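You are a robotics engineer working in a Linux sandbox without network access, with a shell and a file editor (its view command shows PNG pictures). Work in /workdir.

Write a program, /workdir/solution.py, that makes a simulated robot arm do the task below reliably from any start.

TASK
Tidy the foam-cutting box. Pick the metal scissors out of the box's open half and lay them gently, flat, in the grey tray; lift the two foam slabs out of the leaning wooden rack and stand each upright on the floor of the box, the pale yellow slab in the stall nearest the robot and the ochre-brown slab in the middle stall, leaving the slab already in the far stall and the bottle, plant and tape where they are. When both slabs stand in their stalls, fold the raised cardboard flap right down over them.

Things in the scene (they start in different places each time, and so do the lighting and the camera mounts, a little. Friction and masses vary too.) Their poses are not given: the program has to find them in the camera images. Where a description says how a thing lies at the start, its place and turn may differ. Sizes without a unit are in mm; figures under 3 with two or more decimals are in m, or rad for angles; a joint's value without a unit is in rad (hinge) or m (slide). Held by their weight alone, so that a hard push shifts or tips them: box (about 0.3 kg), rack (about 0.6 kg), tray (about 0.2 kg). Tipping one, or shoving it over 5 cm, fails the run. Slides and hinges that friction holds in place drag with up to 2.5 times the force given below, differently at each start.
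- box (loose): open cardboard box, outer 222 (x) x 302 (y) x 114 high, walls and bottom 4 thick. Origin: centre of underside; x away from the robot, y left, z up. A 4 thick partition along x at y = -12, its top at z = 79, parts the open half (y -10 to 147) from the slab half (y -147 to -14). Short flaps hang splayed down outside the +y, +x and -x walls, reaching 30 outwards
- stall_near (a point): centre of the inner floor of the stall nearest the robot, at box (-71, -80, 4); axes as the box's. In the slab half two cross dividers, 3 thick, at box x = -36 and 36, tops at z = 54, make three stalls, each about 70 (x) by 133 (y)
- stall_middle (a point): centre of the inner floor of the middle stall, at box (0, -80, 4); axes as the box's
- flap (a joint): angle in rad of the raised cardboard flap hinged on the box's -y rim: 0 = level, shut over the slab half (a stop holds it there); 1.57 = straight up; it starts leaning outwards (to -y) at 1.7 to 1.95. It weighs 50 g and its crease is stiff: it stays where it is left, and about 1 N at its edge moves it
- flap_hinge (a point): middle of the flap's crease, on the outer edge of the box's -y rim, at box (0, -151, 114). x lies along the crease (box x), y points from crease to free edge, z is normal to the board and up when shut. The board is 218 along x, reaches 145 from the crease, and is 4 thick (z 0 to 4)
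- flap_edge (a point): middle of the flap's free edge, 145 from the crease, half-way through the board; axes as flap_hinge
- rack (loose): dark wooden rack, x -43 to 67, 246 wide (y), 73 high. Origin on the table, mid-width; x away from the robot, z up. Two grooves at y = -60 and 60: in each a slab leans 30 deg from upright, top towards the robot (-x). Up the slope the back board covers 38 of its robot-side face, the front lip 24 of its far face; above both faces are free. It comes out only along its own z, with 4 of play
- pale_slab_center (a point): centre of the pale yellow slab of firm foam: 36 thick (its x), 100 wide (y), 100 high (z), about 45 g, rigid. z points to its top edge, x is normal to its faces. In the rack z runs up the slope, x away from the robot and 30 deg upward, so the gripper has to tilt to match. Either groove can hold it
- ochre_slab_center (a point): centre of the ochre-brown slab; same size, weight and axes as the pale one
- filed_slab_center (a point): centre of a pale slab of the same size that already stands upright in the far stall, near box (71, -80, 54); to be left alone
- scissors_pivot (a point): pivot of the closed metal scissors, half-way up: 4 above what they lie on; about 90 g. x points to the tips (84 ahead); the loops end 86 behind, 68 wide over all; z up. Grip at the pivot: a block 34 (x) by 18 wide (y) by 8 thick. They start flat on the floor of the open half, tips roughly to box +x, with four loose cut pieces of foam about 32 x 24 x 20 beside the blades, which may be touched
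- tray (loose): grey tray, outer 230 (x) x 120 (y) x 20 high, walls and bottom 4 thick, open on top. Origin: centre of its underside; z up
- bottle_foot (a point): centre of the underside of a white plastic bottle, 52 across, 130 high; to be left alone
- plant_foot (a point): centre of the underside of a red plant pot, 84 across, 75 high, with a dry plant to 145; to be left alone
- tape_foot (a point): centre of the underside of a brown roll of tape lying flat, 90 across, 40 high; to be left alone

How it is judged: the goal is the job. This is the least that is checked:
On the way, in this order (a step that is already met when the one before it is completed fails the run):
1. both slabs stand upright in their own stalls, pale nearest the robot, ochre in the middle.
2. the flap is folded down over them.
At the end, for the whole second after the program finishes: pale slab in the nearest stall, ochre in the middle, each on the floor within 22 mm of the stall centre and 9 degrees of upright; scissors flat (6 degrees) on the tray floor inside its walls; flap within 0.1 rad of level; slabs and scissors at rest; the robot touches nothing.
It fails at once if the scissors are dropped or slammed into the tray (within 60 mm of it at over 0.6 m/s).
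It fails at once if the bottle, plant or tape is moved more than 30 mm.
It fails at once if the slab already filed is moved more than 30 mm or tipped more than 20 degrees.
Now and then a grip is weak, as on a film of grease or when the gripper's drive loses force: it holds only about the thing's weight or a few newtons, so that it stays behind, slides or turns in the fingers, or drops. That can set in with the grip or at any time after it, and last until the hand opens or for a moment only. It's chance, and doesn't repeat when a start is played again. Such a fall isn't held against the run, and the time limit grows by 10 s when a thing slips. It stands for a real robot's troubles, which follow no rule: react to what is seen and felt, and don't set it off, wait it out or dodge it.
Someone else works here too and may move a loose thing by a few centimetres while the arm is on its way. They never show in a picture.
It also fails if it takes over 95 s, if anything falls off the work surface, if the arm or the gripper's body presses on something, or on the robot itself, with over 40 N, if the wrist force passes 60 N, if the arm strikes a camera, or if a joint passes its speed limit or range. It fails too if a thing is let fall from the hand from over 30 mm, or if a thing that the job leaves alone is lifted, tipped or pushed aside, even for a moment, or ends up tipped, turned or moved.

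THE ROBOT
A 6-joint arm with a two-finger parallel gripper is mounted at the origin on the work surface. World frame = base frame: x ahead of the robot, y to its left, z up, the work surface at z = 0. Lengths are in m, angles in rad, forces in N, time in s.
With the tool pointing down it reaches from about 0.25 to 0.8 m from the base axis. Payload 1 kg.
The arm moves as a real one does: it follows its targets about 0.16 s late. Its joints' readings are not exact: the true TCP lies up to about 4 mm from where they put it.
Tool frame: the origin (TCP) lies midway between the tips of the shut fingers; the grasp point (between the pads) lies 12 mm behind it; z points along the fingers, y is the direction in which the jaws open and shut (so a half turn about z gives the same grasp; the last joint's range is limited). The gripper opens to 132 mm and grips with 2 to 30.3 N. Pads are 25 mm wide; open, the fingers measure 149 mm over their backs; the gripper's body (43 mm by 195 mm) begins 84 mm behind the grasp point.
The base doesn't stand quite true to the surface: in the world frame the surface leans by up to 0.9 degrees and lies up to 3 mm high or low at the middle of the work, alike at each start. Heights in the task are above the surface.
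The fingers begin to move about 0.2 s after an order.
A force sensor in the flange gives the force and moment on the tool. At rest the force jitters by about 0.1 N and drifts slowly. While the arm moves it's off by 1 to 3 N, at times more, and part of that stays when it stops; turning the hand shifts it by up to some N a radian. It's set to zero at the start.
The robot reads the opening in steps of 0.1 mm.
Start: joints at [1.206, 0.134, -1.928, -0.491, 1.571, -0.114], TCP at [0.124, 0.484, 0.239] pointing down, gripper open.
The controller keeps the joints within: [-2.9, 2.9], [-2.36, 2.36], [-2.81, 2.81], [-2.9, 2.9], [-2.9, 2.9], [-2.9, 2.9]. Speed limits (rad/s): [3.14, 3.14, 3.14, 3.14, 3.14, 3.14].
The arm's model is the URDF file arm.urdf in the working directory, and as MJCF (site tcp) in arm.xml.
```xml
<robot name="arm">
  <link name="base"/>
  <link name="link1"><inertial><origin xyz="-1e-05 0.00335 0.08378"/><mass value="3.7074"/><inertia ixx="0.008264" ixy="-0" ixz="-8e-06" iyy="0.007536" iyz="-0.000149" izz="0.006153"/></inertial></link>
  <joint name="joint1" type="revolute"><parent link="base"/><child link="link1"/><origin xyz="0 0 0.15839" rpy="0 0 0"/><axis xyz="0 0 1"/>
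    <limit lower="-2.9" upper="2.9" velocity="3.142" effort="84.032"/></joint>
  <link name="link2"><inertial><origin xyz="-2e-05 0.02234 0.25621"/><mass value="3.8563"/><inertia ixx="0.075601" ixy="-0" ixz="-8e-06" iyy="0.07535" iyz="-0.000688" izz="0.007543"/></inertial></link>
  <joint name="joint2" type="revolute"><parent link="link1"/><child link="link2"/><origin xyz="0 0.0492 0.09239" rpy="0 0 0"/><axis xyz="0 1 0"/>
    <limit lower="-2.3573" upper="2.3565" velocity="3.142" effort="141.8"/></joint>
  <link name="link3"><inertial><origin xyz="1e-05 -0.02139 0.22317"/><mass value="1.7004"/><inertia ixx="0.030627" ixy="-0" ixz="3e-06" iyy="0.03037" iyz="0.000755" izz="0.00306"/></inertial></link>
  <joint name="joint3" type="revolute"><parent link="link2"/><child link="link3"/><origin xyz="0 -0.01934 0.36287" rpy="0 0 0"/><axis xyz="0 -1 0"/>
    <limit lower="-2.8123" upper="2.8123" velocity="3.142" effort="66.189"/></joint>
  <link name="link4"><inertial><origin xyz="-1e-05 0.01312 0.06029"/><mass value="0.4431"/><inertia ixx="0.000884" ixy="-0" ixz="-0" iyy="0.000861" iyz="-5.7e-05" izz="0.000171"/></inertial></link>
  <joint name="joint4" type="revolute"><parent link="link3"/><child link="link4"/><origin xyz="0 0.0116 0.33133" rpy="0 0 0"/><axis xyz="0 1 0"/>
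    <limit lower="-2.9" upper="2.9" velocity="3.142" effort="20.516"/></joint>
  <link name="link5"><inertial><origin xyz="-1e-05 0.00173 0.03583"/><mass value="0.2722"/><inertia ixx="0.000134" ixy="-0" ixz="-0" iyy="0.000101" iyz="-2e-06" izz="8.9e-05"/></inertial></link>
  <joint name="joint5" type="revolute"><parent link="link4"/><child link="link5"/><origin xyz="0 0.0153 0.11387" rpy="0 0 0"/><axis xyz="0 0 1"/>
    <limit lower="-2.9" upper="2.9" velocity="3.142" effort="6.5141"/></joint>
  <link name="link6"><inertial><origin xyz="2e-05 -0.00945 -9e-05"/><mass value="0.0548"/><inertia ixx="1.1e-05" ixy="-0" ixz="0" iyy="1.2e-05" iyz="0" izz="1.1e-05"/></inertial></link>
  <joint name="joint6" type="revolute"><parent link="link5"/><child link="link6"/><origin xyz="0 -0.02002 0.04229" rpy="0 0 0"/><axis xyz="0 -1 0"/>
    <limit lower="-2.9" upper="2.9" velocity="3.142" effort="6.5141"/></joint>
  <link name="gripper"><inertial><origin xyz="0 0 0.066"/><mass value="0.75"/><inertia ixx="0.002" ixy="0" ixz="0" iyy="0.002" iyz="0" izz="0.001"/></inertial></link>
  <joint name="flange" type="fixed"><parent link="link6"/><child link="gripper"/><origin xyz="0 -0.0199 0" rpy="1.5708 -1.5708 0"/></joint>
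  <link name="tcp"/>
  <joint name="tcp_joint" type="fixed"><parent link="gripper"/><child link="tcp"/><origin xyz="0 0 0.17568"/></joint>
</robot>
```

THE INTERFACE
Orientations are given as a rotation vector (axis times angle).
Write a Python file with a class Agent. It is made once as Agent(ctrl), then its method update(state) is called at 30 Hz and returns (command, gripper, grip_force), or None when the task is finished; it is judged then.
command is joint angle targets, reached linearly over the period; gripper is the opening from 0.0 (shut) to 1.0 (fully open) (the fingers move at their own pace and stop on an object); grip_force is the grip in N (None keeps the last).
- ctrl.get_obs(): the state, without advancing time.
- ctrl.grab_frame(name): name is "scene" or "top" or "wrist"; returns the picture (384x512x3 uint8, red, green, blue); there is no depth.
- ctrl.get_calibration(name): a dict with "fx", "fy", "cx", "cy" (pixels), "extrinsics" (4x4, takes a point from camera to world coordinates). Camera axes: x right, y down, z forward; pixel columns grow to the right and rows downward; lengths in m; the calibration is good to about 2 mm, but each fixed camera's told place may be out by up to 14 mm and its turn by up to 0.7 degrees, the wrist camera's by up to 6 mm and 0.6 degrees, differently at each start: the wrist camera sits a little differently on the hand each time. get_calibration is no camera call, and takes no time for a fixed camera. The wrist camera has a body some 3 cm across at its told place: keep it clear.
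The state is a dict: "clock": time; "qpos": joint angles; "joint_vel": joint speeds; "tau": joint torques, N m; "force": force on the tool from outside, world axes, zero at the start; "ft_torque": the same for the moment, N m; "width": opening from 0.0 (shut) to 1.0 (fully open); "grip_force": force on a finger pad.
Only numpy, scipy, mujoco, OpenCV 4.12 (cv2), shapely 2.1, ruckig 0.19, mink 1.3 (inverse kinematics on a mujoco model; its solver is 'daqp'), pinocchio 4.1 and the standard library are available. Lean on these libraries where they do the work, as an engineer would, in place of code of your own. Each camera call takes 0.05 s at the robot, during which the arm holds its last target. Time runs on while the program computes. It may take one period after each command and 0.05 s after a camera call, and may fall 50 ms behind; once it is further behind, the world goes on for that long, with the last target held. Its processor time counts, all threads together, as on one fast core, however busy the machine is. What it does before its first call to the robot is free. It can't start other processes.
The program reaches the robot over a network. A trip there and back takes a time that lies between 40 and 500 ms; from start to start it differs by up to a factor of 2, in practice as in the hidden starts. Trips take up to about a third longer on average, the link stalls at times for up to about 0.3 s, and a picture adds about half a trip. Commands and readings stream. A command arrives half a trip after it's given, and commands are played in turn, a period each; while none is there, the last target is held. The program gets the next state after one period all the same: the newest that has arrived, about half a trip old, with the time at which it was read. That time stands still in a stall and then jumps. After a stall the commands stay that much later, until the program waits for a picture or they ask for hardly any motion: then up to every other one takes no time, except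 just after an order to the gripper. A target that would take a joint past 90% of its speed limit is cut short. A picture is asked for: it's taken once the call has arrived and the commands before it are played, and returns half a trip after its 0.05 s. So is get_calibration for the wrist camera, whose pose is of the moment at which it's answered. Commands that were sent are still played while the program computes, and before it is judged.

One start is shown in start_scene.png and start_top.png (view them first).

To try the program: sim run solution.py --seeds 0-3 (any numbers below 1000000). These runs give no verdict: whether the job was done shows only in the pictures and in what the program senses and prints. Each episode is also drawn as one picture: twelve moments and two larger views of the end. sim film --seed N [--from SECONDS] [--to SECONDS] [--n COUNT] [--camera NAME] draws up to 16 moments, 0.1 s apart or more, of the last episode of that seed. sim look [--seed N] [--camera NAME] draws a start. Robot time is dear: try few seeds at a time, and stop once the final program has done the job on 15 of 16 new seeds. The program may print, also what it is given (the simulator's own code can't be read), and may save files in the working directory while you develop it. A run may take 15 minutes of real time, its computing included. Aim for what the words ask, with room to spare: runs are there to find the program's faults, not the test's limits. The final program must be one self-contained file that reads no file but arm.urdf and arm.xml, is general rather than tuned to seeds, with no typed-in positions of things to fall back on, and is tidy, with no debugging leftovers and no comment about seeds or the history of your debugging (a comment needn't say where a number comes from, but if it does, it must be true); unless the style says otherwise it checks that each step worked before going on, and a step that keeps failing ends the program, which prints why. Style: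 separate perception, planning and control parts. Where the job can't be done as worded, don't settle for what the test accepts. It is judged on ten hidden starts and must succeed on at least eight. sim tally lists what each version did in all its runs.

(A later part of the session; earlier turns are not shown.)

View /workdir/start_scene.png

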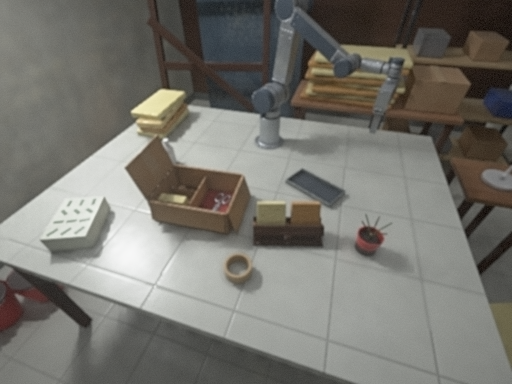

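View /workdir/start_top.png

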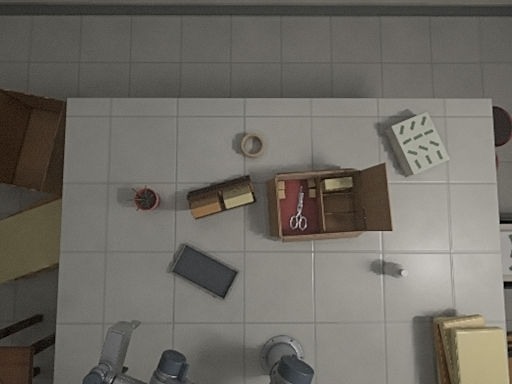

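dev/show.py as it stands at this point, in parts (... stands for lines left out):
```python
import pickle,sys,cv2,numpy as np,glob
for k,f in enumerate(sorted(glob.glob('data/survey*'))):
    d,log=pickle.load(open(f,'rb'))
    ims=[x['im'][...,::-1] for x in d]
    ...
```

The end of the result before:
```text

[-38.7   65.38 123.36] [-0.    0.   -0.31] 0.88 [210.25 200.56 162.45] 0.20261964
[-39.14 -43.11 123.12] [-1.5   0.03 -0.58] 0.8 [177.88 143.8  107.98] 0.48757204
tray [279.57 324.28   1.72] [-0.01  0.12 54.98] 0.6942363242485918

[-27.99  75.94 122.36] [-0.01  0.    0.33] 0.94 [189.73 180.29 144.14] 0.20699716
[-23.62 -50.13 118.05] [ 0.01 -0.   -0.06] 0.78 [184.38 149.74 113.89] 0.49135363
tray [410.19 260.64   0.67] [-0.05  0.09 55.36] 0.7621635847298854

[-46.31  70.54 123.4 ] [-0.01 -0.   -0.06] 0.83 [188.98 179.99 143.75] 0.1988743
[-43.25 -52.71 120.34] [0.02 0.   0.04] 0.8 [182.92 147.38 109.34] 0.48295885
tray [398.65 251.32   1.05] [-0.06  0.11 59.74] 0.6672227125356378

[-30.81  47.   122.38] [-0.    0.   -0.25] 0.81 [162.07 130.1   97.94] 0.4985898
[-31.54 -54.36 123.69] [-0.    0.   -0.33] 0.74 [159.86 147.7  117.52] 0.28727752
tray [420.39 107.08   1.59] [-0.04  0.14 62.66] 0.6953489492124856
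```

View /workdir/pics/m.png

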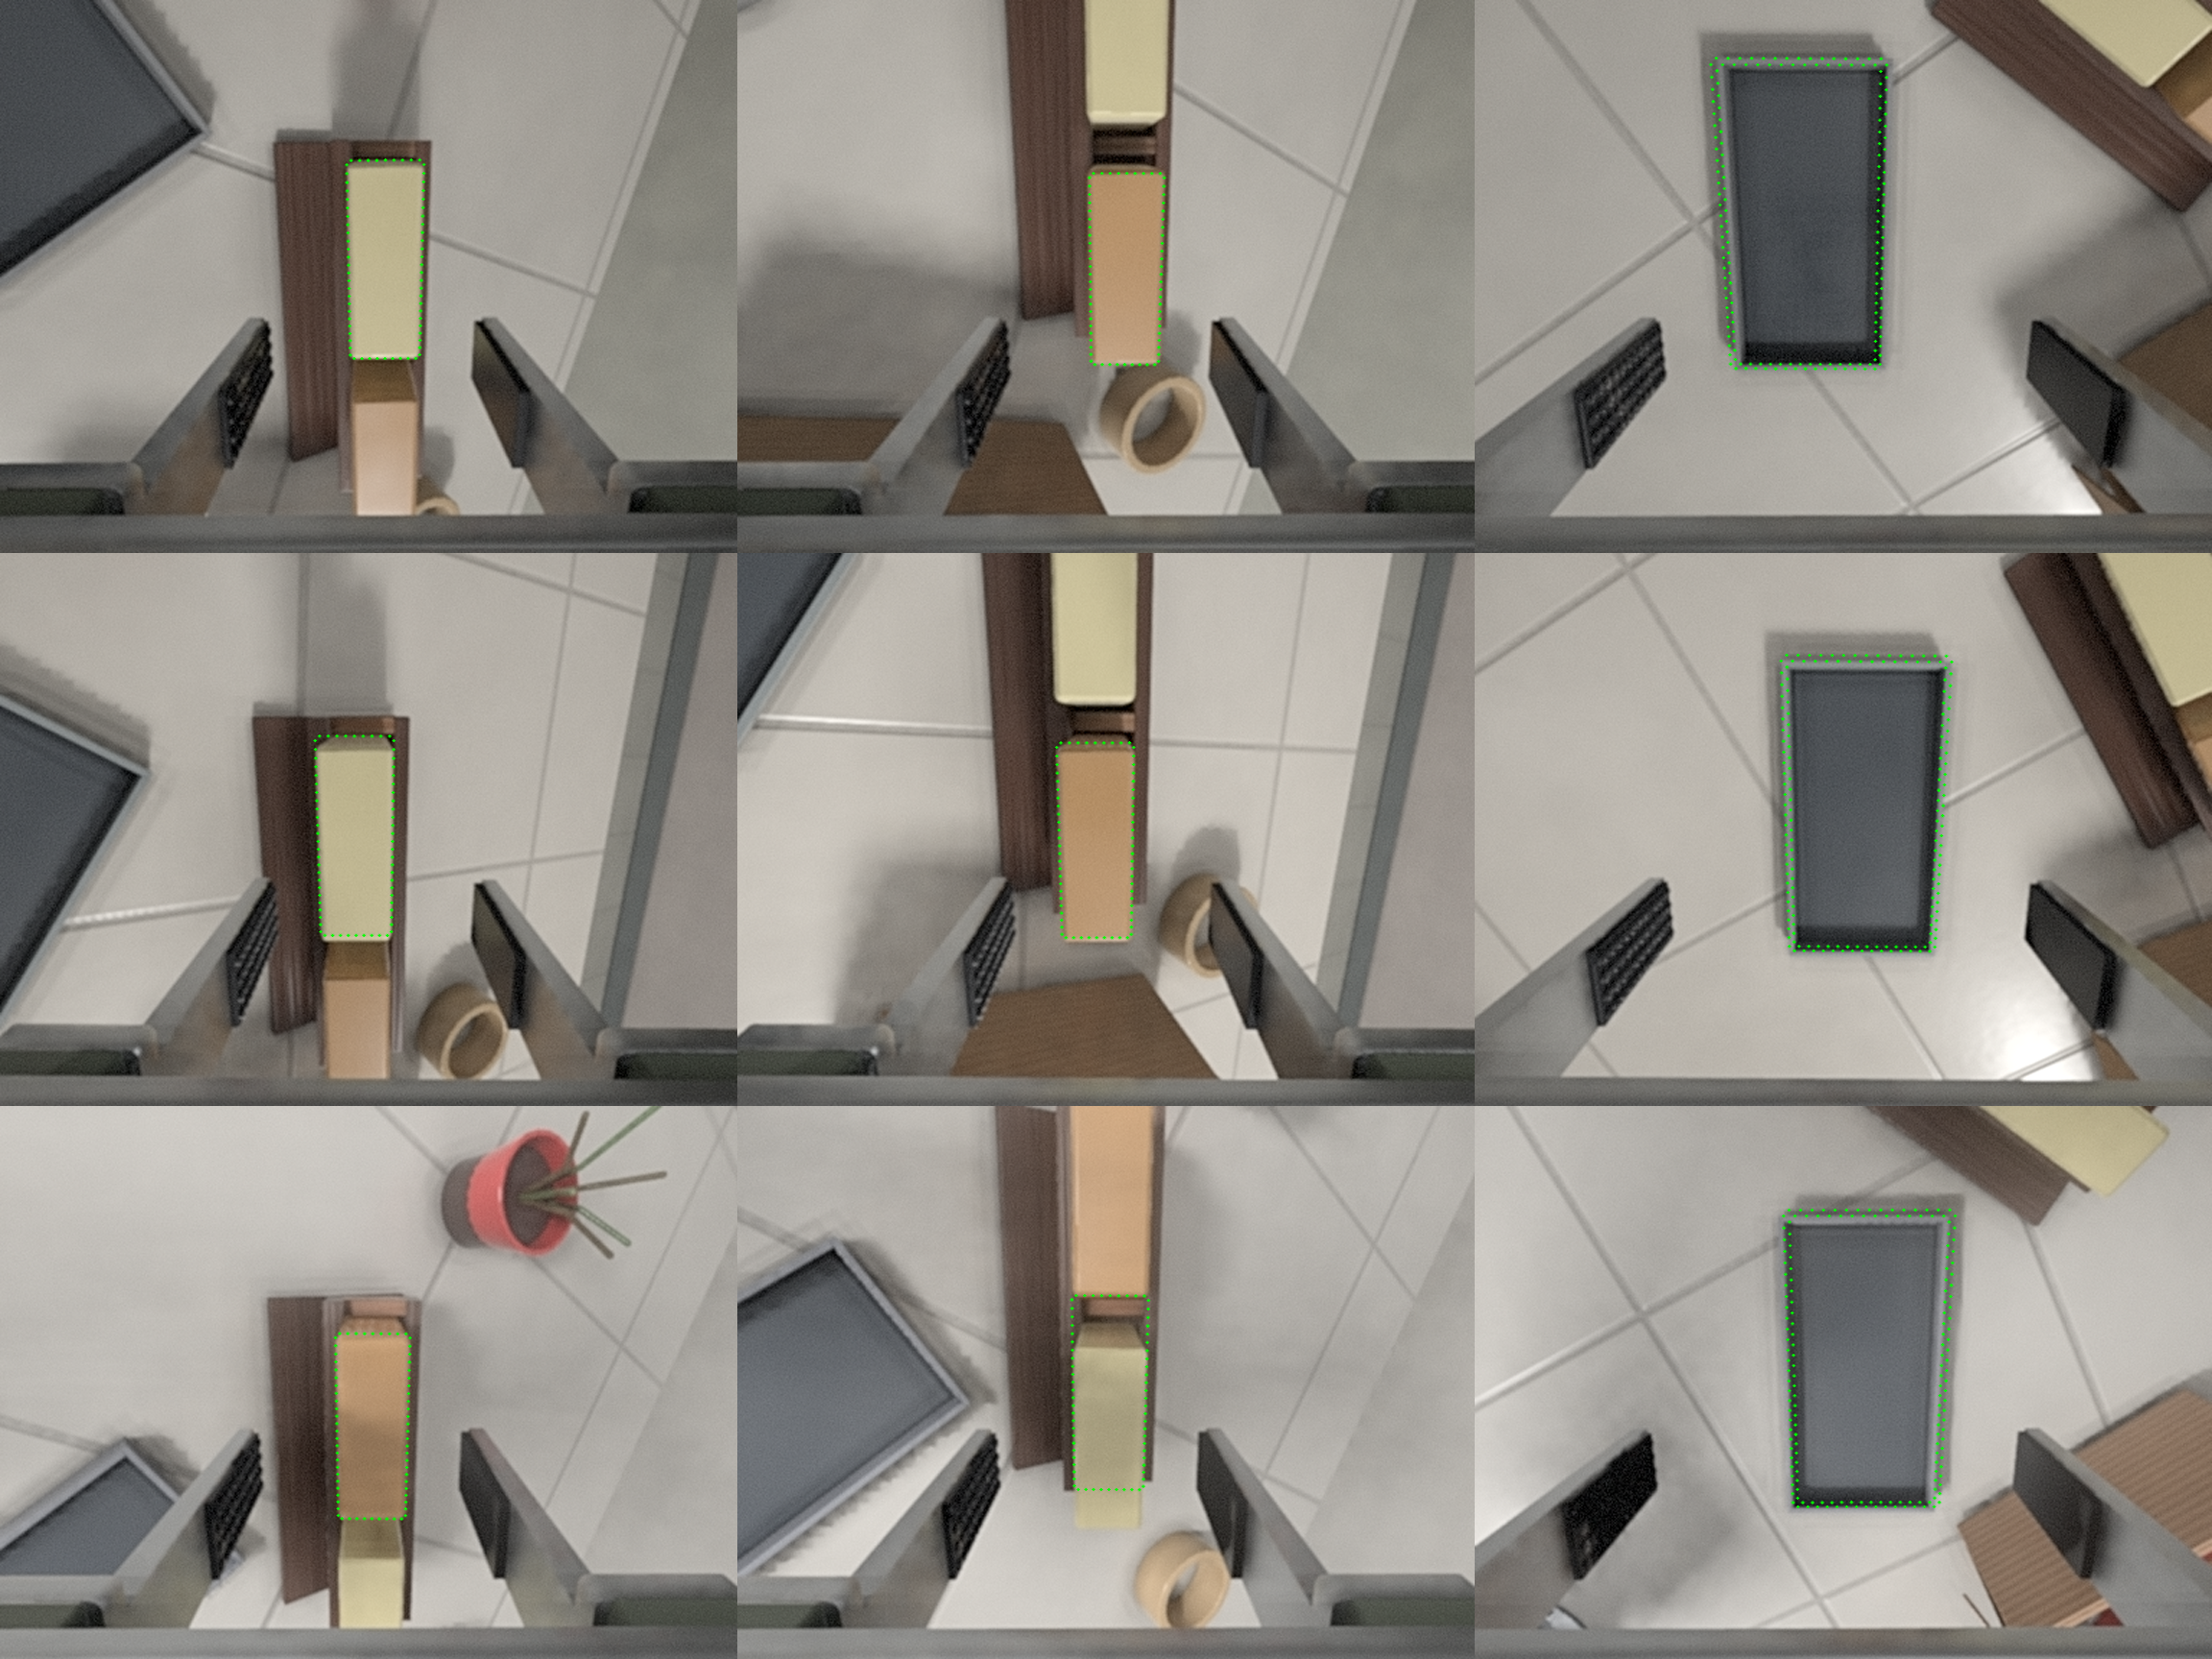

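```bash
cd /workdir; cat >> dev/p0_head.py <<'E'
def block(x, y, z):
    """A cuboid from its (low, high) bounds in mm."""
    return np.array([x, y, z], float).T * MM


def grid(x, y, z):
    """All combinations of the coordinates, given in mm."""
    return np.array(list(product(x, y, z)), float) * MM


class Setback(Exception):
    """A step did not work; the message says why."""


# The hand, in the tool frame.
JAW_RANGE = 132 * MM
FINGER_THICKNESS = 8.5 * MM
PAD_HALF_WIDTH = 12.5 * MM
POINT_DOWN = turn(x=np.pi)
HAND_BODY = block((-21.5, 21.5), (-97.5, 97.5), (-200, -96))
CAMERA_BODY = block((50, 87), (-18, 18), (-175, -138))


def finger_blocks(opening):
    inner, outer = opening / 2 / MM, (opening / 2 + FINGER_THICKNESS) / MM
    return [block((-12.5, 12.5), span, (-96, 0)) for span in ((inner, outer), (-outer, -inner))]


# The things, each in its own frame.
FLOOR = 4 * MM  # of the box and of the tray
BOX_WALLS = [block((-111, -107), (-151, 151), (0, 114)), block((107, 111), (-151, 151), (0, 114)),
             block((-111, 111), (147, 151), (0, 114)), block((-111, 111), (-151, -147), (0, 114)),
             block((-107, 107), (-14, -10), (0, 79))]
FILED_SLAB = block((48, 94), (-136, -24), (4, 104))  # with room for where exactly it stands
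TRAY_WALLS = [block((-115, -111), (-60, 60), (0, 20)), block((111, 115), (-60, 60), (0, 20)),
              block((-115, 115), (-60, -56), (0, 20)), block((-115, 115), (56, 60), (0, 20))]
SLAB = block((-18, 18), (-50, 50), (-50, 50))
SLAB_THICKNESS = 36 * MM
SLAB_IN_STALL = {"pale": shift(-71 * MM, -80 * MM, 54 * MM), "ochre": shift(0, -80 * MM, 54 * MM)}
RACK_LEAN = turn(y=-30 * DEG)
RACKED_HEIGHT = 79 * MM  # of the centre of a slab in the rack
GROOVE_SPACING = 120 * MM
SCISSORS_WIDTH = 18 * MM
SCISSORS_HALF_HEIGHT = 4 * MM
HINGE = shift(0, -151 * MM, 114 * MM)
FLAP = block((-109, 109), (0, 145), (0, 4))


E
python - <<'E'
s=open('/workdir/dev/p1_core.py').read()
a=s.index('def block(');b=s.index('def outline')
s=s[:a]+"EDGE_CONTRAST = 0.025  # relative change of brightness per pixel at which an edge counts half\n\n\n"+s[b:]
a=s.index('EDGE_CONTRAST = 0.025  # slope');b=s.index('def search')
s=s[:a]+s[b:]
s=s.replace('''class Wire:
    """A thing's edges, sampled evenly, and the cuboids with which it hides them."""

    def __init__(self, edges, blocks=(), spacing=8 * MM):''','''class Wire:
    """How a thing looks: its edges, the cuboids that hide some of them, and points on and beside a tint."""

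    def __init__(self, edges, blocks=(), spacing=8 * MM, tint=None, on=(), beside=()):''')
s=s.replace('''        self.blocks = list(blocks)
''','''        self.blocks, self.tint, self.on, self.beside = list(blocks), tint, on, beside
''')
s=s.replace('''    def __init__(self, image, calibration, pose, screens=()):
        self.rgb = image.astype(np.float32)
''','''    def __init__(self, image, calibration, pose, screens=()):
        self.rgb = image.astype(np.float32, copy=False)
''')
s=s.replace('''        self._edge_maps = None

''','''        self._edge_maps, self._tints = None, {}

''',1)
a=s.index('    def colours(');b=s.index('    def edge_maps')
s=s[:a]+'''    def tint(self, name):
        """A map, 0 to 1, of how well each pixel of the white-balanced picture shows the named tint."""
        if not self._tints:
            hue, saturation, value = cv2.split(cv2.cvtColor(self.smooth - self.BLACK, cv2.COLOR_RGB2HSV))
            white = np.percentile(value[::8, ::8], 85)
            hue = np.where(hue > 180, hue - 360, hue)
            value, green = value / white, (self.smooth[..., 1] - self.BLACK) / white
            self._tints = {
                "pale": lambda: ramp(hue, 38, 44) * ramp(hue, 80, 70) * ramp(saturation, 0.08, 0.16),
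                "ochre": lambda: (ramp(hue, 17, 23) * ramp(hue, 44, 38) * ramp(saturation, 0.15, 0.28)
                                  * ramp(value, 0.35, 0.85)),
                "red": lambda: ramp(hue, -25, -15) * ramp(hue, 15, 9) * ramp(saturation, 0.15, 0.25),
                "warm": lambda: ramp(hue, -25, -15) * ramp(hue, 80, 70) * ramp(saturation, 0.14, 0.22),
                "slate": lambda: ramp(np.abs(hue), 70, 100) * ramp(saturation, 0.02, 0.07) * ramp(value, 0.8, 0.6),
                "light": lambda: ramp(green, 0.25, 0.75)}
        if callable(self._tints[name]):
            self._tints[name] = self._tints[name]().astype(np.float32)
        return self._tints[name]

'''+s[b:]
s=s.replace("    DIRECTIONS = 8\n","    DIRECTIONS = 8\n    BLACK = 25  # added to every pixel, so that noise in the dark does not pass for contrast\n").replace("(0, 0), 0.8) + 25","(0, 0), 0.8) + self.BLACK")
s=s.replace('''class View:''','''def ramp(values, zero, one):
    return np.clip((values - zero) / (one - zero), 0, 1)


class View:''')
a=s.index('def search(');b=s.index('def refine')
s=s[:a]+'''def contrast(view, wire, pose, slides=np.zeros((1, 3))):
    """For each slide of the pose, how much more of the wire's tint shows on it than beside it."""
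    result = np.zeros(len(slides))
    for sign, points in ((1, wire.on), (-1, wire.beside)):
        if len(points):
            points = apply(pose, points)
            points = points[view.sees(points, [(pose, wire.blocks)])]
        if len(points):
            result += sign * view.sample(view.tint(wire.tint), view.project(slides[:, None] + points)).mean(1)
    return result


def search(view, wire, pose, reach, step, angles, plane, keep=3):
    """The best few placings of the wire, slid in the x-y plane of the frame plane and turned about its z."""
    maps = view.edge_maps()
    steps = np.arange(-reach, reach + step / 2, step)
    slides = np.array(list(product(steps, repeat=2))) @ plane[:3, :2].T
    found = []
    for angle in angles:
        turned = shift(*pose[:3, 3]) @ turn(*plane[:3, 2] * angle) @ shift(*-pose[:3, 3]) @ pose
        points, _, normals = view.trace(wire, turned)
        if len(points) < 8:
            continue
        thin = max(1, len(points) // 80)
        points, normals = apply(turned, points[::thin]), normals[::thin]
        bins = np.round(np.arctan2(normals[:, 1], normals[:, 0]) / np.pi * view.DIRECTIONS).astype(int)
        cells = np.clip(view.project(slides[:, None] + points) / 2 + 0.5, 0, view.size // 2 - 1).astype(int)
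        score = maps[bins % view.DIRECTIONS, cells[..., 1], cells[..., 0]].mean(1)
        score = score + contrast(view, wire, turned, slides)
        found += [(score[k], shift(*slides[k]) @ turned) for k in np.argsort(-score)[:keep]]
    best = []
    for _, candidate in sorted(found, key=lambda item: -item[0]):
        if len(best) < keep and all(distance(candidate, other) > 0.9 * step for other in best):
            best.append(candidate)
    return best


'''+s[b:]
s=s.replace("def refine(view, wire, pose, freedom, screens=(), reaches=(5, 4, 3, 2, 2)):","def refine(view, wire, pose, freedom):").replace("for reach in reaches:","for reach in (5, 3, 2, 2):").replace("returns the pose and the share of it that matches.","returns the pose.")
s=s.replace("view.trace(wire, pose, screens)","view.trace(wire, pose)").replace("            return pose, 0.0\n","            break\n").replace("    return pose, match(view, wire, pose, screens)","    return pose").replace("def match(view, wire, pose, screens=()):","def match(view, wire, pose):")
s=s.replace("def trace(self, wire, pose, screens=()):","def trace(self, wire, pose):").replace("[(pose, wire.blocks), *screens]","[(pose, wire.blocks)]")
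a=s.index('def locate(')
s=s[:a]+'''class Fit:
    """A pose of a wire, with how well its edges and its tint agree with the picture."""

    def __init__(self, view, wire, pose):
        self.pose, self.edges, self.contrast = pose, match(view, wire, pose), contrast(view, wire, pose)[0]
        self.score = self.edges + self.contrast


def best_fit(fits):
    return max(fits, key=lambda fit: fit.score)


def locate(view, wire, pose, freedom, reach, step, angles, plane=np.eye(4)):
    """Search around the pose, refine the best placings, and return the best Fit."""
    starts = [pose, *search(view, wire, pose, reach, step, angles, plane)]
    return best_fit(Fit(view, wire, refine(view, wire, start, freedom)) for start in starts)


def fan(limit, step):
    """Angles from -limit to limit, both given in degrees."""
    return np.arange(-limit, limit + step / 2, step) * DEG


'''
open('/workdir/dev/p1_core.py','w').write(s)
E
cat > dev/p2_models.py <<'E'
# ======================================================================================
# Perception: the things of this job
# ======================================================================================
def box_wire():
    edges = rectangle((-107, 107), (-147, 147), 114) + rectangle((-107, 107), (-10, 147), 4)
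    edges += outline([(-111, -151, 114), (-111, 151, 114), (111, 151, 114), (111, -151, 114)], closed=False)
    for y in (-14, -10):
        edges += line((-107, y, 79), (107, y, 79))
    for x in (-107, 107):
        edges += line((x, 147, 4), (x, 147, 114)) + line((x, -10, 4), (x, -10, 79))
    along_x, along_y = range(-95, 20, 16), range(10, 140, 16)
    return Wire(edges, [*BOX_WALLS, FILED_SLAB], tint="red",
                on=np.vstack([grid(along_x, (-3, 140), [4]), grid((-100, 100), range(36, 110, 12), [4])]),
                beside=np.vstack([grid(along_x, (-10, 147), [35]), grid((-107, 107), along_y, [35])]))


def scissors_wire():
    edges = outline([(60, 8, 3), (-17, 9, 3), (-17, -9, 3), (60, -8, 3)])
    edges += outline([(60, 5, 2), (84, 5, 2), (84, -1, 2), (60, -1, 2)], closed=False)
    on = [grid(range(-12, 60, 10), (-5, 5), [3]), grid((68, 78), [2], [2])]
    beside = [grid(range(-12, 60, 10), (-14, 14), [0]), grid((68, 78), (-7, 11), [0])]
    angles = np.arange(8) * np.pi / 4
    for side in (-1, 1):
        inner, middle, outer = (np.c_[-56 + a * np.cos(angles), 17 * side + b * np.sin(angles), np.zeros(8)]
                                for a, b in ((19, 9.5), (23.5, 13.5), (27.5, 17.5)))
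        edges += outline(inner) + outline(outer)
        on.append(middle * MM)
        beside.append(grid((-66, -56, -46), (17 * side, 40 * side), [0]))
    return Wire(edges, spacing=5 * MM, tint="light", on=np.vstack(on), beside=np.vstack(beside))


def slab_top_wire(colour):
    """The top face of a slab."""
    along = range(-45, 46, 15)
    return Wire(rectangle((-18, 18), (-50, 50), 50), spacing=4 * MM, tint=colour,
                on=np.vstack([grid((-14, 14), along, [50]), grid((-10, 0, 10), (-46, 46), [50])]),
                beside=np.vstack([grid((-23, 23), along, [50]), grid((-10, 0, 10), (-56, 56), [50])]))


BOX_WIRE = box_wire()
SCISSORS_WIRE = scissors_wire()
SLAB_TOP_WIRES = {colour: slab_top_wire(colour) for colour in SLAB_IN_STALL}
TRAY_WIRE = Wire(rectangle((-115, 115), (-60, 60), 20) + rectangle((-111, 111), (-56, 56), 20), tint="light",
                 on=np.vstack([grid(range(-100, 101, 25), (-75, 75), [0]), grid((-130, 130), (-40, 0, 40), [0])]),
                 beside=np.vstack([grid(range(-100, 101, 25), (-46, 46), [4]), grid((-101, 101), (-40, 0, 40), [4])]))
FLAP_WIRE = Wire(outline([(-109, 30, 4), (-109, 145, 4), (109, 145, 4), (109, 30, 4)], closed=False), spacing=5 * MM)
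ON_SURFACE = (0.01, 0.01, 0.003, 0.008, 0.008, 0.05)  # freedom of a thing that rests on the work surface
ON_LEVEL = (0.01, 0.01, 0, 0, 0, 0.05)  # freedom of a thing whose height is known


def calibrate_mount(view, width):
    """The wrist camera's true pose on the hand, from the dark finger pads. The view is in the tool frame."""
    on, beside = [], []
    for side in (-1, 1):
        y = side * width / 2 / MM
        for z in np.arange(-49.5, -6, 3):
            on += [(-10, y, z), (10, y + 2 * side, z)]
            beside += [(-12, y, z), (12, y + 3 * side, z)]
        for x in np.arange(-9, 10, 1.5):  # the pads are seen to end 3.5 mm short of the TCP
            on.append((x, y + 0.7 * side, -3.5))
            beside.append((x, y - 0.7 * side, -3.5))
    brightness = np.sqrt(view.smooth.mean(2))
    offset = np.zeros(3)
    for reach, step in ((7.5 * MM, 1.5 * MM), (1.5 * MM, 0.3 * MM)):
        offsets = offset + np.array(list(product(np.arange(-reach, reach + step / 2, step), repeat=3)))
        dark, light = (view.sample(brightness, view.project(offsets[:, None] + np.array(points) * MM))
                       for points in (on, beside))
        offset = offsets[(light - dark).mean(1).argmax()]
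    return shift(*-offset) @ view.pose


def patches(view, mask, height):
    """The mask's connected patches within the arm's reach, largest first, as points at that height."""
    count, labels, stats, _ = cv2.connectedComponentsWithStats(mask.astype(np.uint8))
    found = []
    for label in 1 + np.argsort(-stats[1:, cv2.CC_STAT_AREA])[:min(count, 30)]:
        points = view.cast(np.argwhere(labels == label)[:, ::-1], height)
        centre = points.mean(0)
        if len(points) > 40 and centre[0] > 0.15 and np.hypot(*centre[:2]) < 0.85:
            found.append(points)
    return found


def silhouette(view, points):
    """The mask of the convex hull of the points."""
    mask = np.zeros(view.rgb.shape[:2], np.uint8)
    hull = cv2.convexHull(np.clip(view.project(points), -2000, 2000).astype(np.int32))
    return cv2.fillConvexPoly(mask, hull, 1) > 0


def first(found, name):
    if not found:
        raise Setback(f"the {name} is not in the top camera's picture")
    return found[0]


def survey_box(view):
    """The box's rough pose from above: its red floor lies on its +y side."""
    floor = first(patches(view, view.tint("red") > 0.5, FLOOR), "box's red floor").mean(0)
    card = min(patches(view, view.tint("warm") > 0.5, 0.08), key=lambda p: np.linalg.norm(p - floor, axis=1).min())
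    to_floor = floor - card[np.linalg.norm(card - floor, axis=1) < 0.4].mean(0)
    guess = shift(*floor[:2]) @ turn(z=np.arctan2(-to_floor[0], to_floor[1])) @ shift(y=-68 * MM)
    return locate(view, BOX_WIRE, guess, ON_LEVEL, 0.032, 0.004, fan(28, 2)).pose


def survey_tray(view):
    """The tray's rough pose from above: the slate-grey patch of its size."""
    boxes = [cv2.minAreaRect(p[:, :2].astype(np.float32)) for p in patches(view, view.tint("slate") > 0.4, 0.01)]
    boxes.sort(key=lambda b: abs(max(b[1]) - 0.225) + abs(min(b[1]) - 0.115))
    centre, (a, b), angle = first(boxes, "tray")
    guess = shift(*centre) @ turn(z=angle * DEG + (np.pi / 2 if a < b else 0))
    return locate(view, TRAY_WIRE, guess, ON_LEVEL, 0.024, 0.004, fan(12, 3)).pose


def survey_rack(view, box):
    """Rough poses of the two racked slabs from above: the pale patch outside the box, and its neighbour."""
    outside = ~silhouette(view, apply(box, grid((-125, 125), (-165, 165), (0, 114))))
    pale = first(patches(view, (view.tint("pale") > 0.5) & outside, RACKED_HEIGHT + 0.02), "pale slab").mean(0)
    ochre = patches(view, (view.tint("ochre") > 0.6) & outside, RACKED_HEIGHT + 0.02)
    ochre.sort(key=lambda p: abs(np.linalg.norm(p.mean(0) - pale) - GROOVE_SPACING))
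    across = first(ochre, "ochre slab").mean(0) - pale
    side = np.sign(pale[0] * across[1] - pale[1] * across[0])
    lean = turn(z=np.arctan2(-side * across[0], side * across[1])) @ RACK_LEAN
    middle = shift(*(pale + across / 2)[:2], RACKED_HEIGHT) @ lean
    guesses = {"pale": middle @ shift(y=-side * GROOVE_SPACING / 2), "ochre": middle @ shift(y=side * GROOVE_SPACING / 2)}
    return {colour: locate(view, SLAB_TOP_WIRES[colour], guess, (0,) * 6, 0.028, 0.004, [0]).pose
            for colour, guess in guesses.items()}


def trusted(fit, name, edges, contrast=-1.0):
    print(f"   fit {name} e{fit.edges:.2f} c{fit.contrast:.2f}", (fit.pose[:3,3]*1e3).round(1), (rotvec(fit.pose)/DEG).round(1))  # DEV
    if fit.edges < edges or fit.contrast < contrast:
        raise Setback(f"cannot make out the {name}")
    return fit.pose


def find_box(view, guess):
    return trusted(locate(view, BOX_WIRE, level(guess), ON_SURFACE, 0.052, 0.004, fan(10, 2)), "box", 0.45)


def find_tray(view, guess):
    return trusted(locate(view, TRAY_WIRE, level(guess), ON_SURFACE, 0.06, 0.004, fan(15, 3)), "tray", 0.4, 0.2)


def find_scissors(view, guess, reach, angles):
    return trusted(locate(view, SCISSORS_WIRE, guess, ON_LEVEL, reach, 0.003, angles), "scissors", 0.45)


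def find_racked_slab(view, colour, guess):
    freedom = (0.01, 0.01, 0.003, 0, 0, 0.05)
    fit = locate(view, SLAB_TOP_WIRES[colour], guess, freedom, 0.056, 0.004, fan(15, 3))
    return trusted(fit, f"{colour} slab in the rack", 0.5, 0.4)


def find_held_slab(view, colour, guess):
    """The slab between the fingers, where it can only slide and turn in the plane of its faces."""
    freedom = (0.001, 0.005, 0.005, 0.05, 0, 0.005)
    fit = locate(view, SLAB_TOP_WIRES[colour], guess, freedom, 0.036, 0.003, fan(24, 4), guess @ turn(y=np.pi / 2))
    return trusted(fit, f"{colour} slab in the hand", 0.4)


def find_filed_slab(view, colour, box):
    fit = locate(view, SLAB_TOP_WIRES[colour], box @ SLAB_IN_STALL[colour], (0.01, 0.01, 0.002, 0, 0, 0.05),
                 0.018, 0.003, fan(12, 4))
    return trusted(fit, f"{colour} slab in its stall", 0.5, 0.2)


def flap_angle(view, box, angles):
    """The one of the angles at which the flap's outline best fits the picture."""
    scores = [match(view, FLAP_WIRE, box @ HINGE @ turn(x=angle)) for angle in angles]
    print('   flap',round(angles[np.argmax(scores)],3),round(max(scores),2))  # DEV
    if max(scores) < 0.3:
        raise Setback("cannot make out the flap")
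    return angles[np.argmax(scores)]


E
cat > dev/p3_plan.py <<'E'
# ======================================================================================
# Planning: where the hand goes
# ======================================================================================
TRAVEL_HEIGHT = 0.225  # of the TCP: a held slab clears the box's rim even if it has slid down
SCISSORS_OPENING = 28 * MM
SLAB_GRIP_DEPTH = 42 * MM  # of the fingertips below a slab's top; the rack and the dividers stay below them
SLAB_GRIP = shift(z=50 * MM - SLAB_GRIP_DEPTH) @ turn(z=np.pi / 2) @ POINT_DOWN  # camera on the slab's +y side
FLAP_PUSH_RADIUS = 122 * MM


def raised(pose, by):
    return shift(z=by) @ pose


def at_height(pose, height):
    return raised(pose, height - pose[2, 3])


def facing_out(pose):
    """The pose or its half turn about z, whichever has x pointing away from the robot."""
    return pose if pose[:2, 0] @ pose[:2, 3] > 0 else pose @ turn(z=np.pi)


def upright_above(pose, height):
    """The tool pose that points straight down above a tool pose and keeps its heading."""
    return at_height(level(pose), height) @ POINT_DOWN


def top_points(pose, blocks):
    """Points all over the top faces of the cuboids, which the hand meets first on its way down."""
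    spans = [[np.linspace(low[k], high[k], 2 + int((high[k] - low[k]) / (5 * MM))) for k in (0, 1)] + [[high[2]]]
             for low, high in blocks]
    return apply(pose, np.vstack([list(product(*span)) for span in spans]))


def clearance(tool, opening, obstacles):
    """The least distance from the hand at that pose to the obstacle points."""
    points = apply(inverse(tool), obstacles)
    gaps = [np.maximum(low - points, points - high).max(1).min()
            for low, high in (*finger_blocks(opening), HAND_BODY, CAMERA_BODY)]
    return min(gaps)


def plan_scissors_grip(scissors, obstacles):
    """The tool pose astride the pivot at which a fingertip just touches what the scissors lie on.

    The hand's body is wider than the box's open half and its fingers are shorter than the walls
    are high, so the hand leans sideways, and turns or slides a little, just as far as it must.
    """
    options = product(fan(24, 1), fan(6, 3), (0, -4 * MM))
    for lean, twist, slide in sorted(options, key=lambda o: abs(o[0]) + 0.4 * abs(o[1]) + 3 * abs(o[2])):
        lift = (SCISSORS_OPENING / 2 + FINGER_THICKNESS) * abs(np.sin(lean)) - SCISSORS_HALF_HEIGHT
        tool = facing_out(scissors @ shift(slide, 0, lift) @ turn(z=twist) @ turn(x=lean) @ POINT_DOWN)
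        if clearance(tool, SCISSORS_OPENING, obstacles) > 2 * MM:
            print('   lean',round(lean/DEG),round(twist/DEG),slide)  # DEV
            return tool
    raise Setback("there is no room for the hand at the scissors")


def flap_push(box, angle):
    """The tool pose at which the back of the shut fingers' tip rests on the flap's outer face."""
    tip = box @ HINGE @ turn(x=angle) @ shift(0, FLAP_PUSH_RADIUS, FLAP[1, 2])
    return shift(*tip[:3, 3]) @ turn(z=heading(box)) @ shift(y=-FINGER_THICKNESS) @ POINT_DOWN


E
cat >> dev/p4_control.py <<'E'
    def follow(self, path, length, speed, stop=None):
        """Move along path(share), share from 0 to 1. Returns True if stop() cut the move short."""
        for share in progress(length, speed, 0.5):
            self.aim(path(share))
            yield
            if stop and stop():
                return True
        return False

    def guard(self, limit):
        """A test of whether the force on the tool has changed by more than the limit from now on."""
        zero = self.force(6)
        return lambda: np.linalg.norm(self.force() - zero) > limit

    def approach(self, pose, speed, limit=8.0):
        """Move in a straight line without turning much; back off and raise a Setback on meeting anything."""
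        start = self.goal
        if (yield from self.move(pose, speed=speed, acceleration=0.8, stop=self.guard(limit))):
            self.aim(self.pose)
            yield from self.move(start, speed=speed)
            raise Setback("the hand met something on its way")

    def touch_down(self, depth, limit=2.5, speed=0.012):
        """Creep down by at most depth until something holds the tool up, and rest there without pressing.

        Returns whether anything did.
        """
        yield from self.settle()
        zero, end = self.force(4)[2], raised(self.goal, -depth)

        def pressing():
            return self.force()[2] - zero > limit

        while self.goal[2, 3] > end[2, 3] + 1e-5:
            if not (yield from self.move(end, speed=speed, stop=pressing)):
                yield from self.wait(0.3)
            yield from self.wait(0.1)
            if pressing():
                print('   touch',round(self.pose[2,3]*1e3,1),round(self.goal[2,3]*1e3,1),round(self.force()[2]-zero,1),round(self.width*1e3,1))  # DEV
                self.aim(at_height(self.goal, self.pose[2, 3] + 0.4 * MM))
                return True
        return False

    def set_jaws(self, opening, squeeze=None):
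        """Send the fingers to an opening and wait until they are there or have stopped on something."""
        self.opening, self.squeeze = opening, squeeze or self.squeeze
        widths = deque(maxlen=5)
        start = self.state["clock"]
        for _ in range(60):
            yield
            widths.append(self.width)
            stopped = self.state["clock"] - start > 0.55 and np.ptp(widths) < 0.3 * MM
            if stopped or abs(self.width - opening) < 1 * MM:
                return


class Cameras:
    """Takes white-balanced Views. The work surface, which fills the first pictures, serves as white."""

    def __init__(self, ctrl, arm):
        self.ctrl, self.arm = ctrl, arm
        self.calibrations = {name: ctrl.get_calibration(name) for name in ("top", "wrist")}
        self.balances = {}
        told = inverse(arm.pose) @ self.calibrations["wrist"]["extrinsics"]
        self.mount = calibrate_mount(View(self.picture("wrist"), self.calibrations["wrist"], told), arm.width)

    def picture(self, name):
        image = self.ctrl.grab_frame(name).astype(np.float32)
        if name not in self.balances:
            rows, columns = image.shape[:2]
            white = np.median(image[rows // 4:-rows // 4:4, columns // 4:-columns // 4:4], axis=(0, 1))
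            self.balances[name] = white.mean() / white
        return image * self.balances[name]

    def top(self):
        calibration = self.calibrations["top"]
        return View(self.picture("top"), calibration, np.array(calibration["extrinsics"]))

    def wrist(self):
        """Wait for the arm to stand still, then take the wrist camera's view."""
        yield from self.arm.settle()
        image = self.picture("wrist")
        self.arm.sense(self.ctrl.get_obs())
        tool = self.arm.pose
        hand = [HAND_BODY, *finger_blocks(self.arm.width)]
        return View(image, self.calibrations["wrist"], tool @ self.mount, [(tool, hand)])


E
cat > dev/p5_task.py <<'E'
# ======================================================================================
# The task
# ======================================================================================
class Job:
    ATTEMPTS = 4

    def __init__(self, ctrl, arm):
        self.arm, self.cameras = arm, Cameras(ctrl, arm)
        self.box = self.tray = self.slabs = self.scissors = None

    def run(self):
        self.survey()
        steps = [("the scissors", self.stow_scissors),
                 ("the pale slab", lambda: self.file_slab("pale")),
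                 ("the ochre slab", lambda: self.file_slab("ochre")),
                 ("the flap", self.fold_flap)]
        for name, step in steps:
            for attempt in range(1, self.ATTEMPTS + 1):
                try:
                    yield from step()
                    self.report(f"{name}: done")
                    break
                except Setback as setback:
                    self.report(f"{name}: {setback}")
                    raise

    def report(self, text):
        print(f"{self.arm.state['clock']:5.1f} s  {text}")

    def survey(self):
        view = self.cameras.top()
        self.box, self.tray = survey_box(view), survey_tray(view)
        self.slabs = survey_rack(view, self.box)

    def home_in(self, hover, look, tolerance=8 * MM):
        """Go to hover() and look, until a look no longer changes where hover() is."""
        for _ in range(4):
            yield from self.arm.move(hover(), speed=0.3)
            look((yield from self.cameras.wrist()))
            if distance(hover(), self.arm.goal) < tolerance:
                return
        raise Setback("the looks do not agree with each other")

    def travel(self, pose, holding=None):
        arm = self.arm
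        height = max(TRAVEL_HEIGHT, pose[2, 3])
        route = [at_height(arm.goal, max(height, arm.goal[2, 3])), at_height(pose, height), pose]
        lost = holding and (lambda: arm.width < holding - 4 * MM)
        if (yield from arm.move(*route, stop=lost)):
            raise Setback("it slipped out of the hand")

    def see_box(self, view):
        self.box = find_box(view, self.box)

    def see_tray(self, view):
        self.tray = find_tray(view, self.tray)

    # ---- scissors ----
    def stow_scissors(self):
        yield from self.pick_scissors()
        yield from self.lay_scissors()

    def pick_scissors(self):
        arm = self.arm
        arm.opening = 70 * MM
        yield from self.travel(self.box @ shift(0, 0.05, 0.2) @ POINT_DOWN)
        view = yield from self.cameras.wrist()
        self.see_box(view)
        self.scissors = find_scissors(view, self.box @ shift(0, 0.068, FLOOR + SCISSORS_HALF_HEIGHT), 0.036, fan(30, 3))
        grip = None

        def plan():
            nonlocal grip
            grip = plan_scissors_grip(self.scissors, top_points(self.box, [*BOX_WALLS, FILED_SLAB]))

        def look(view):
            in_box = inverse(self.box) @ self.scissors
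            self.see_box(view)
            self.scissors = find_scissors(view, self.box @ in_box, 0.036, fan(15, 3))
            plan()

        plan()
        arm.opening = 50 * MM
        yield from self.home_in(lambda: raised(grip, 0.075), look)
        print('   in box',((inverse(self.box)@self.scissors)[:3,3]*1e3).round(1),round(heading(inverse(self.box)@self.scissors)/DEG,1),'expect',round(grip[2,3]*1e3,1))  # DEV
        arm.opening = SCISSORS_OPENING
        yield from arm.approach(raised(grip, 8 * MM), speed=0.12)
        yield from arm.touch_down(14 * MM)
        yield from arm.set_jaws(0.0, squeeze=30.0)
        print('   width',arm.width,arm.state['grip_force'])  # DEV
        if abs(arm.width - SCISSORS_WIDTH) > 4 * MM:
            raise Setback("the fingers missed the pivot")
        yield from arm.move(raised(arm.goal, 0.04), upright_above(arm.goal, 0.15), speed=0.2, acceleration=0.8)

    def lay_scissors(self):
        arm = self.arm

        def rest(height):
            return facing_out(self.tray @ shift(z=FLOOR + height) @ POINT_DOWN)

        yield from self.travel(rest(0.17), holding=SCISSORS_WIDTH)
        self.see_tray((yield from self.cameras.wrist()))
        yield from self.home_in(lambda: rest(0.085), self.see_tray)
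        print('   width',arm.width,arm.state['grip_force'],'expect',rest(0)[2,3])  # DEV
        yield from arm.approach(rest(12 * MM), speed=0.12)
        yield from arm.touch_down(17 * MM)
        yield from arm.set_jaws(40 * MM)
        yield from arm.move(rest(0.13), speed=0.3)
        view = yield from self.cameras.wrist()
        self.see_tray(view)
        guess = facing_out(self.tray @ shift(z=FLOOR + SCISSORS_HALF_HEIGHT))
        self.scissors = find_scissors(view, guess, 0.03, fan(15, 3))

    # ---- slabs ----
    def file_slab(self, colour):
        yield from self.pick_slab(colour)
        yield from self.stand_slab(colour)

    def pick_slab(self, colour):
        arm = self.arm

        def grip(back=0.0):
            return self.slabs[colour] @ shift(1 * MM, 0, back) @ SLAB_GRIP

        def look(view):
            self.slabs[colour] = find_racked_slab(view, colour, self.slabs[colour])

        arm.opening = 76 * MM
        yield from self.travel(grip(0.13))
        look((yield from self.cameras.wrist()))
        yield from self.home_in(lambda: grip(0.065), look)
        yield from arm.move(grip(0.06))
        yield from arm.approach(grip(), speed=0.12)
        yield from arm.settle()
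        yield from arm.set_jaws(0.0, squeeze=16.0)
        print('   width',arm.width,arm.state['grip_force'])  # DEV
        if abs(arm.width - SLAB_THICKNESS) > 4 * MM:
            raise Setback("the fingers missed the slab")
        yield from arm.move(grip(0.062), speed=0.15, acceleration=0.8)

    def stand_slab(self, colour):
        arm = self.arm
        held = inverse(SLAB_GRIP)

        def stall(height=0.0):
            return raised(self.box @ SLAB_IN_STALL[colour] @ inverse(held), height)

        def look(view):
            slab = find_held_slab(view, colour, arm.pose @ held)
            print('   held',((inverse(arm.pose@held)@slab)[:3,3]*1e3).round(1),(rotvec(inverse(arm.pose@held)@slab)/DEG).round(1))  # DEV
            view.screens.append((slab, [SLAB]))
            self.see_box(view)

        yield from self.travel(at_height(stall(), TRAVEL_HEIGHT), holding=SLAB_THICKNESS)
        look((yield from self.cameras.wrist()))
        yield from self.home_in(lambda: stall(0.125), look)
        yield from arm.move(stall(0.12))
        print('   expect',stall()[2,3])  # DEV
        yield from arm.approach(stall(8 * MM), speed=0.14)
        yield from arm.touch_down(16 * MM)
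        yield from arm.set_jaws(SLAB_THICKNESS + 10 * MM)
        yield from arm.move(stall(0.14), speed=0.25)
        view = yield from self.cameras.wrist()
        self.see_box(view)
        slab = find_filed_slab(view, colour, self.box)
        print('   off',((inverse(self.box@SLAB_IN_STALL[colour])@slab)[:3,3]*1e3).round(1))  # DEV

    # ---- flap ----
    def fold_flap(self):
        arm = self.arm
        arm.opening = 0.0
        yield from self.travel(self.box @ shift(0, -0.11, 0.29) @ POINT_DOWN)
        view = yield from self.cameras.wrist()
        self.see_box(view)
        angle = flap_angle(view, self.box, np.arange(0, 2.1, 0.015))
        start = flap_push(self.box, np.pi / 2)
        behind = start @ shift(y=0.07)
        yield from arm.move(at_height(behind, arm.goal[2, 3]), behind, speed=0.25)
        yield from arm.move(start, speed=0.08)
        end = 0.08
        yield from arm.follow(lambda share: flap_push(self.box, np.pi / 2 + share * (end - np.pi / 2)),
                              FLAP_PUSH_RADIUS * np.pi / 2, 0.1)
        print('   expect',flap_push(self.box,0)[2,3])  # DEV
        yield from arm.touch_down(16 * MM, limit=6.0)
        yield from arm.move(raised(arm.goal, 0.03), self.box @ shift(0, 0.03, 0.22) @ POINT_DOWN)
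        view = yield from self.cameras.wrist()
        view.screens.append((self.box @ HINGE, [FLAP]))
        self.see_box(view)
        view.screens.pop()
        angle = flap_angle(view, self.box, np.arange(-0.03, 2.1, 0.015))


class Agent:
    def __init__(self, ctrl):
        self.ctrl, self.arm = ctrl, Arm()
        self.script = self.run()

    def run(self):
        try:
            yield from Job(self.ctrl, self.arm).run()
        except Setback as setback:
            print(f"Stopped, the job is not done: {setback}")

    def update(self, state):
        self.arm.sense(state)
        try:
            next(self.script)
        except StopIteration:
            return None
        return self.arm.command()
E
cat > dev/build.sh <<'E'
cd /workdir
cat dev/p0_head.py dev/p1_core.py dev/p2_models.py dev/p3_plan.py dev/p4_control.py dev/p5_task.py > dev/full.py
grep -v '# DEV$' dev/full.py > solution.py
cat dev/full.py dev/rec.py > dev/dbg.py
E
cat > dev/rec.py <<'E'


import pickle, time, traceback
_V=View.__init__; REC=[]; LOG=[]
def _vi(s,image,cal,pose,screens=()):
    _V(s,image,cal,pose,screens); s.fits=[]; REC.append(dict(im=np.clip(image,0,255).astype(np.uint8),cal=cal,pose=pose,screens=s.screens,fits=s.fits,t=LOG[-1][0] if LOG else 0))
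View.__init__=_vi
_L=locate
def locate(view,wire,pose,*a,**k):
    f=_L(view,wire,pose,*a,**k); view.fits.append((view.trace(wire,f.pose)[1],pose,f.pose,f.edges,f.contrast)); return f
_A=Agent
class Agent(_A):
    def update(s,st):
        if not LOG: s.id=int(time.time()*1000)%10**8; print('id',s.id)
        LOG.append((st['clock'],st['width']*132,st['grip_force'],*st['force'],*(s.arm.kinematics.forward(st['qpos'])[:3,3]*1e3)))
        try: r=_A.update(s,st)
        except Exception: print(traceback.format_exc()); r=None
        if r is None or len(LOG)%150==0: pickle.dump((REC,np.array(LOG)),open('data/run_%d.pkl'%s.id,'wb'))
        return r
E
cat > dev/sheet.py <<'E'
import pickle,sys,cv2,numpy as np
REC,LOG=pickle.load(open(f'data/run_{sys.argv[1]}.pkl','rb'))
idx=eval(sys.argv[2]) if len(sys.argv)>2 else range(len(REC))
ims=[]
for i in idx:
    r=REC[i]; im=r['im'][...,::-1].copy()
    for k,f in enumerate(r['fits']):
        for u in f[0]: cv2.circle(im,tuple((u*8).astype(int)),5,[(0,255,0),(255,80,0),(255,0,255),(255,255,0)][k%4],-1,cv2.LINE_AA,3)
    cv2.putText(im,f"{i} t={r['t']:.1f}",(5,15),0,.5,(0,0,255),2); ims.append(im)
n=4 if len(ims)<=16 else 5
while len(ims)%n: ims.append(ims[0]*0)
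cv2.imwrite('pics/m.png',np.vstack([np.hstack(ims[i:i+n]) for i in range(0,len(ims),n)]))
E
bash dev/build.sh
cat > dev/t6.py <<'E'
import pickle,glob,time
exec(open('dev/full.py').read())
d,log=pickle.load(open(sorted(glob.glob('data/survey*'))[0],'rb')); cal=d[0]['cal']
out=[]
for i in range(2,12):
    im=cv2.imread(f'pics/look_{i}.png')[...,::-1].astype(np.float32); w=np.median(im[96:-96:4,128:-128:4],axis=(0,1))
    v=View(im*(w.mean()/w),cal,cal['extrinsics']); t=time.time()
    b=survey_box(v);tr=survey_tray(v);s=survey_rack(v,b); print(i,time.time()-t)
    o=cv2.resize(im[...,::-1].astype(np.uint8),None,fx=2,fy=2)
    for w,p in[(BOX_WIRE,b),(TRAY_WIRE,tr)]+[(SLAB_TOP_WIRES[c],s[c]) for c in s]:
        for u in v.trace(w,p)[1]: cv2.circle(o,tuple(((u*2+.5)*8).astype(int)),5,(255,0,0) if w.tint=='pale' else (0,255,0),-1,cv2.LINE_AA,3)
    out.append(o[260:620,250:900])
cv2.imwrite('pics/m.png',np.vstack([np.hstack(out[i:i+3]) for i in (0,3,6)]))
E
python dev/t6.py
```

View /workdir/pics/m.png

```text
2 0.6443099975585938
3 0.3296701908111572
4 0.32627296447753906
5 0.27031731605529785
6 0.2723429203033447
7 0.28023481369018555
8 0.20888900756835938
9 0.3216676712036133
10 0.3589205741882324
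11 0.38013386726379395
```

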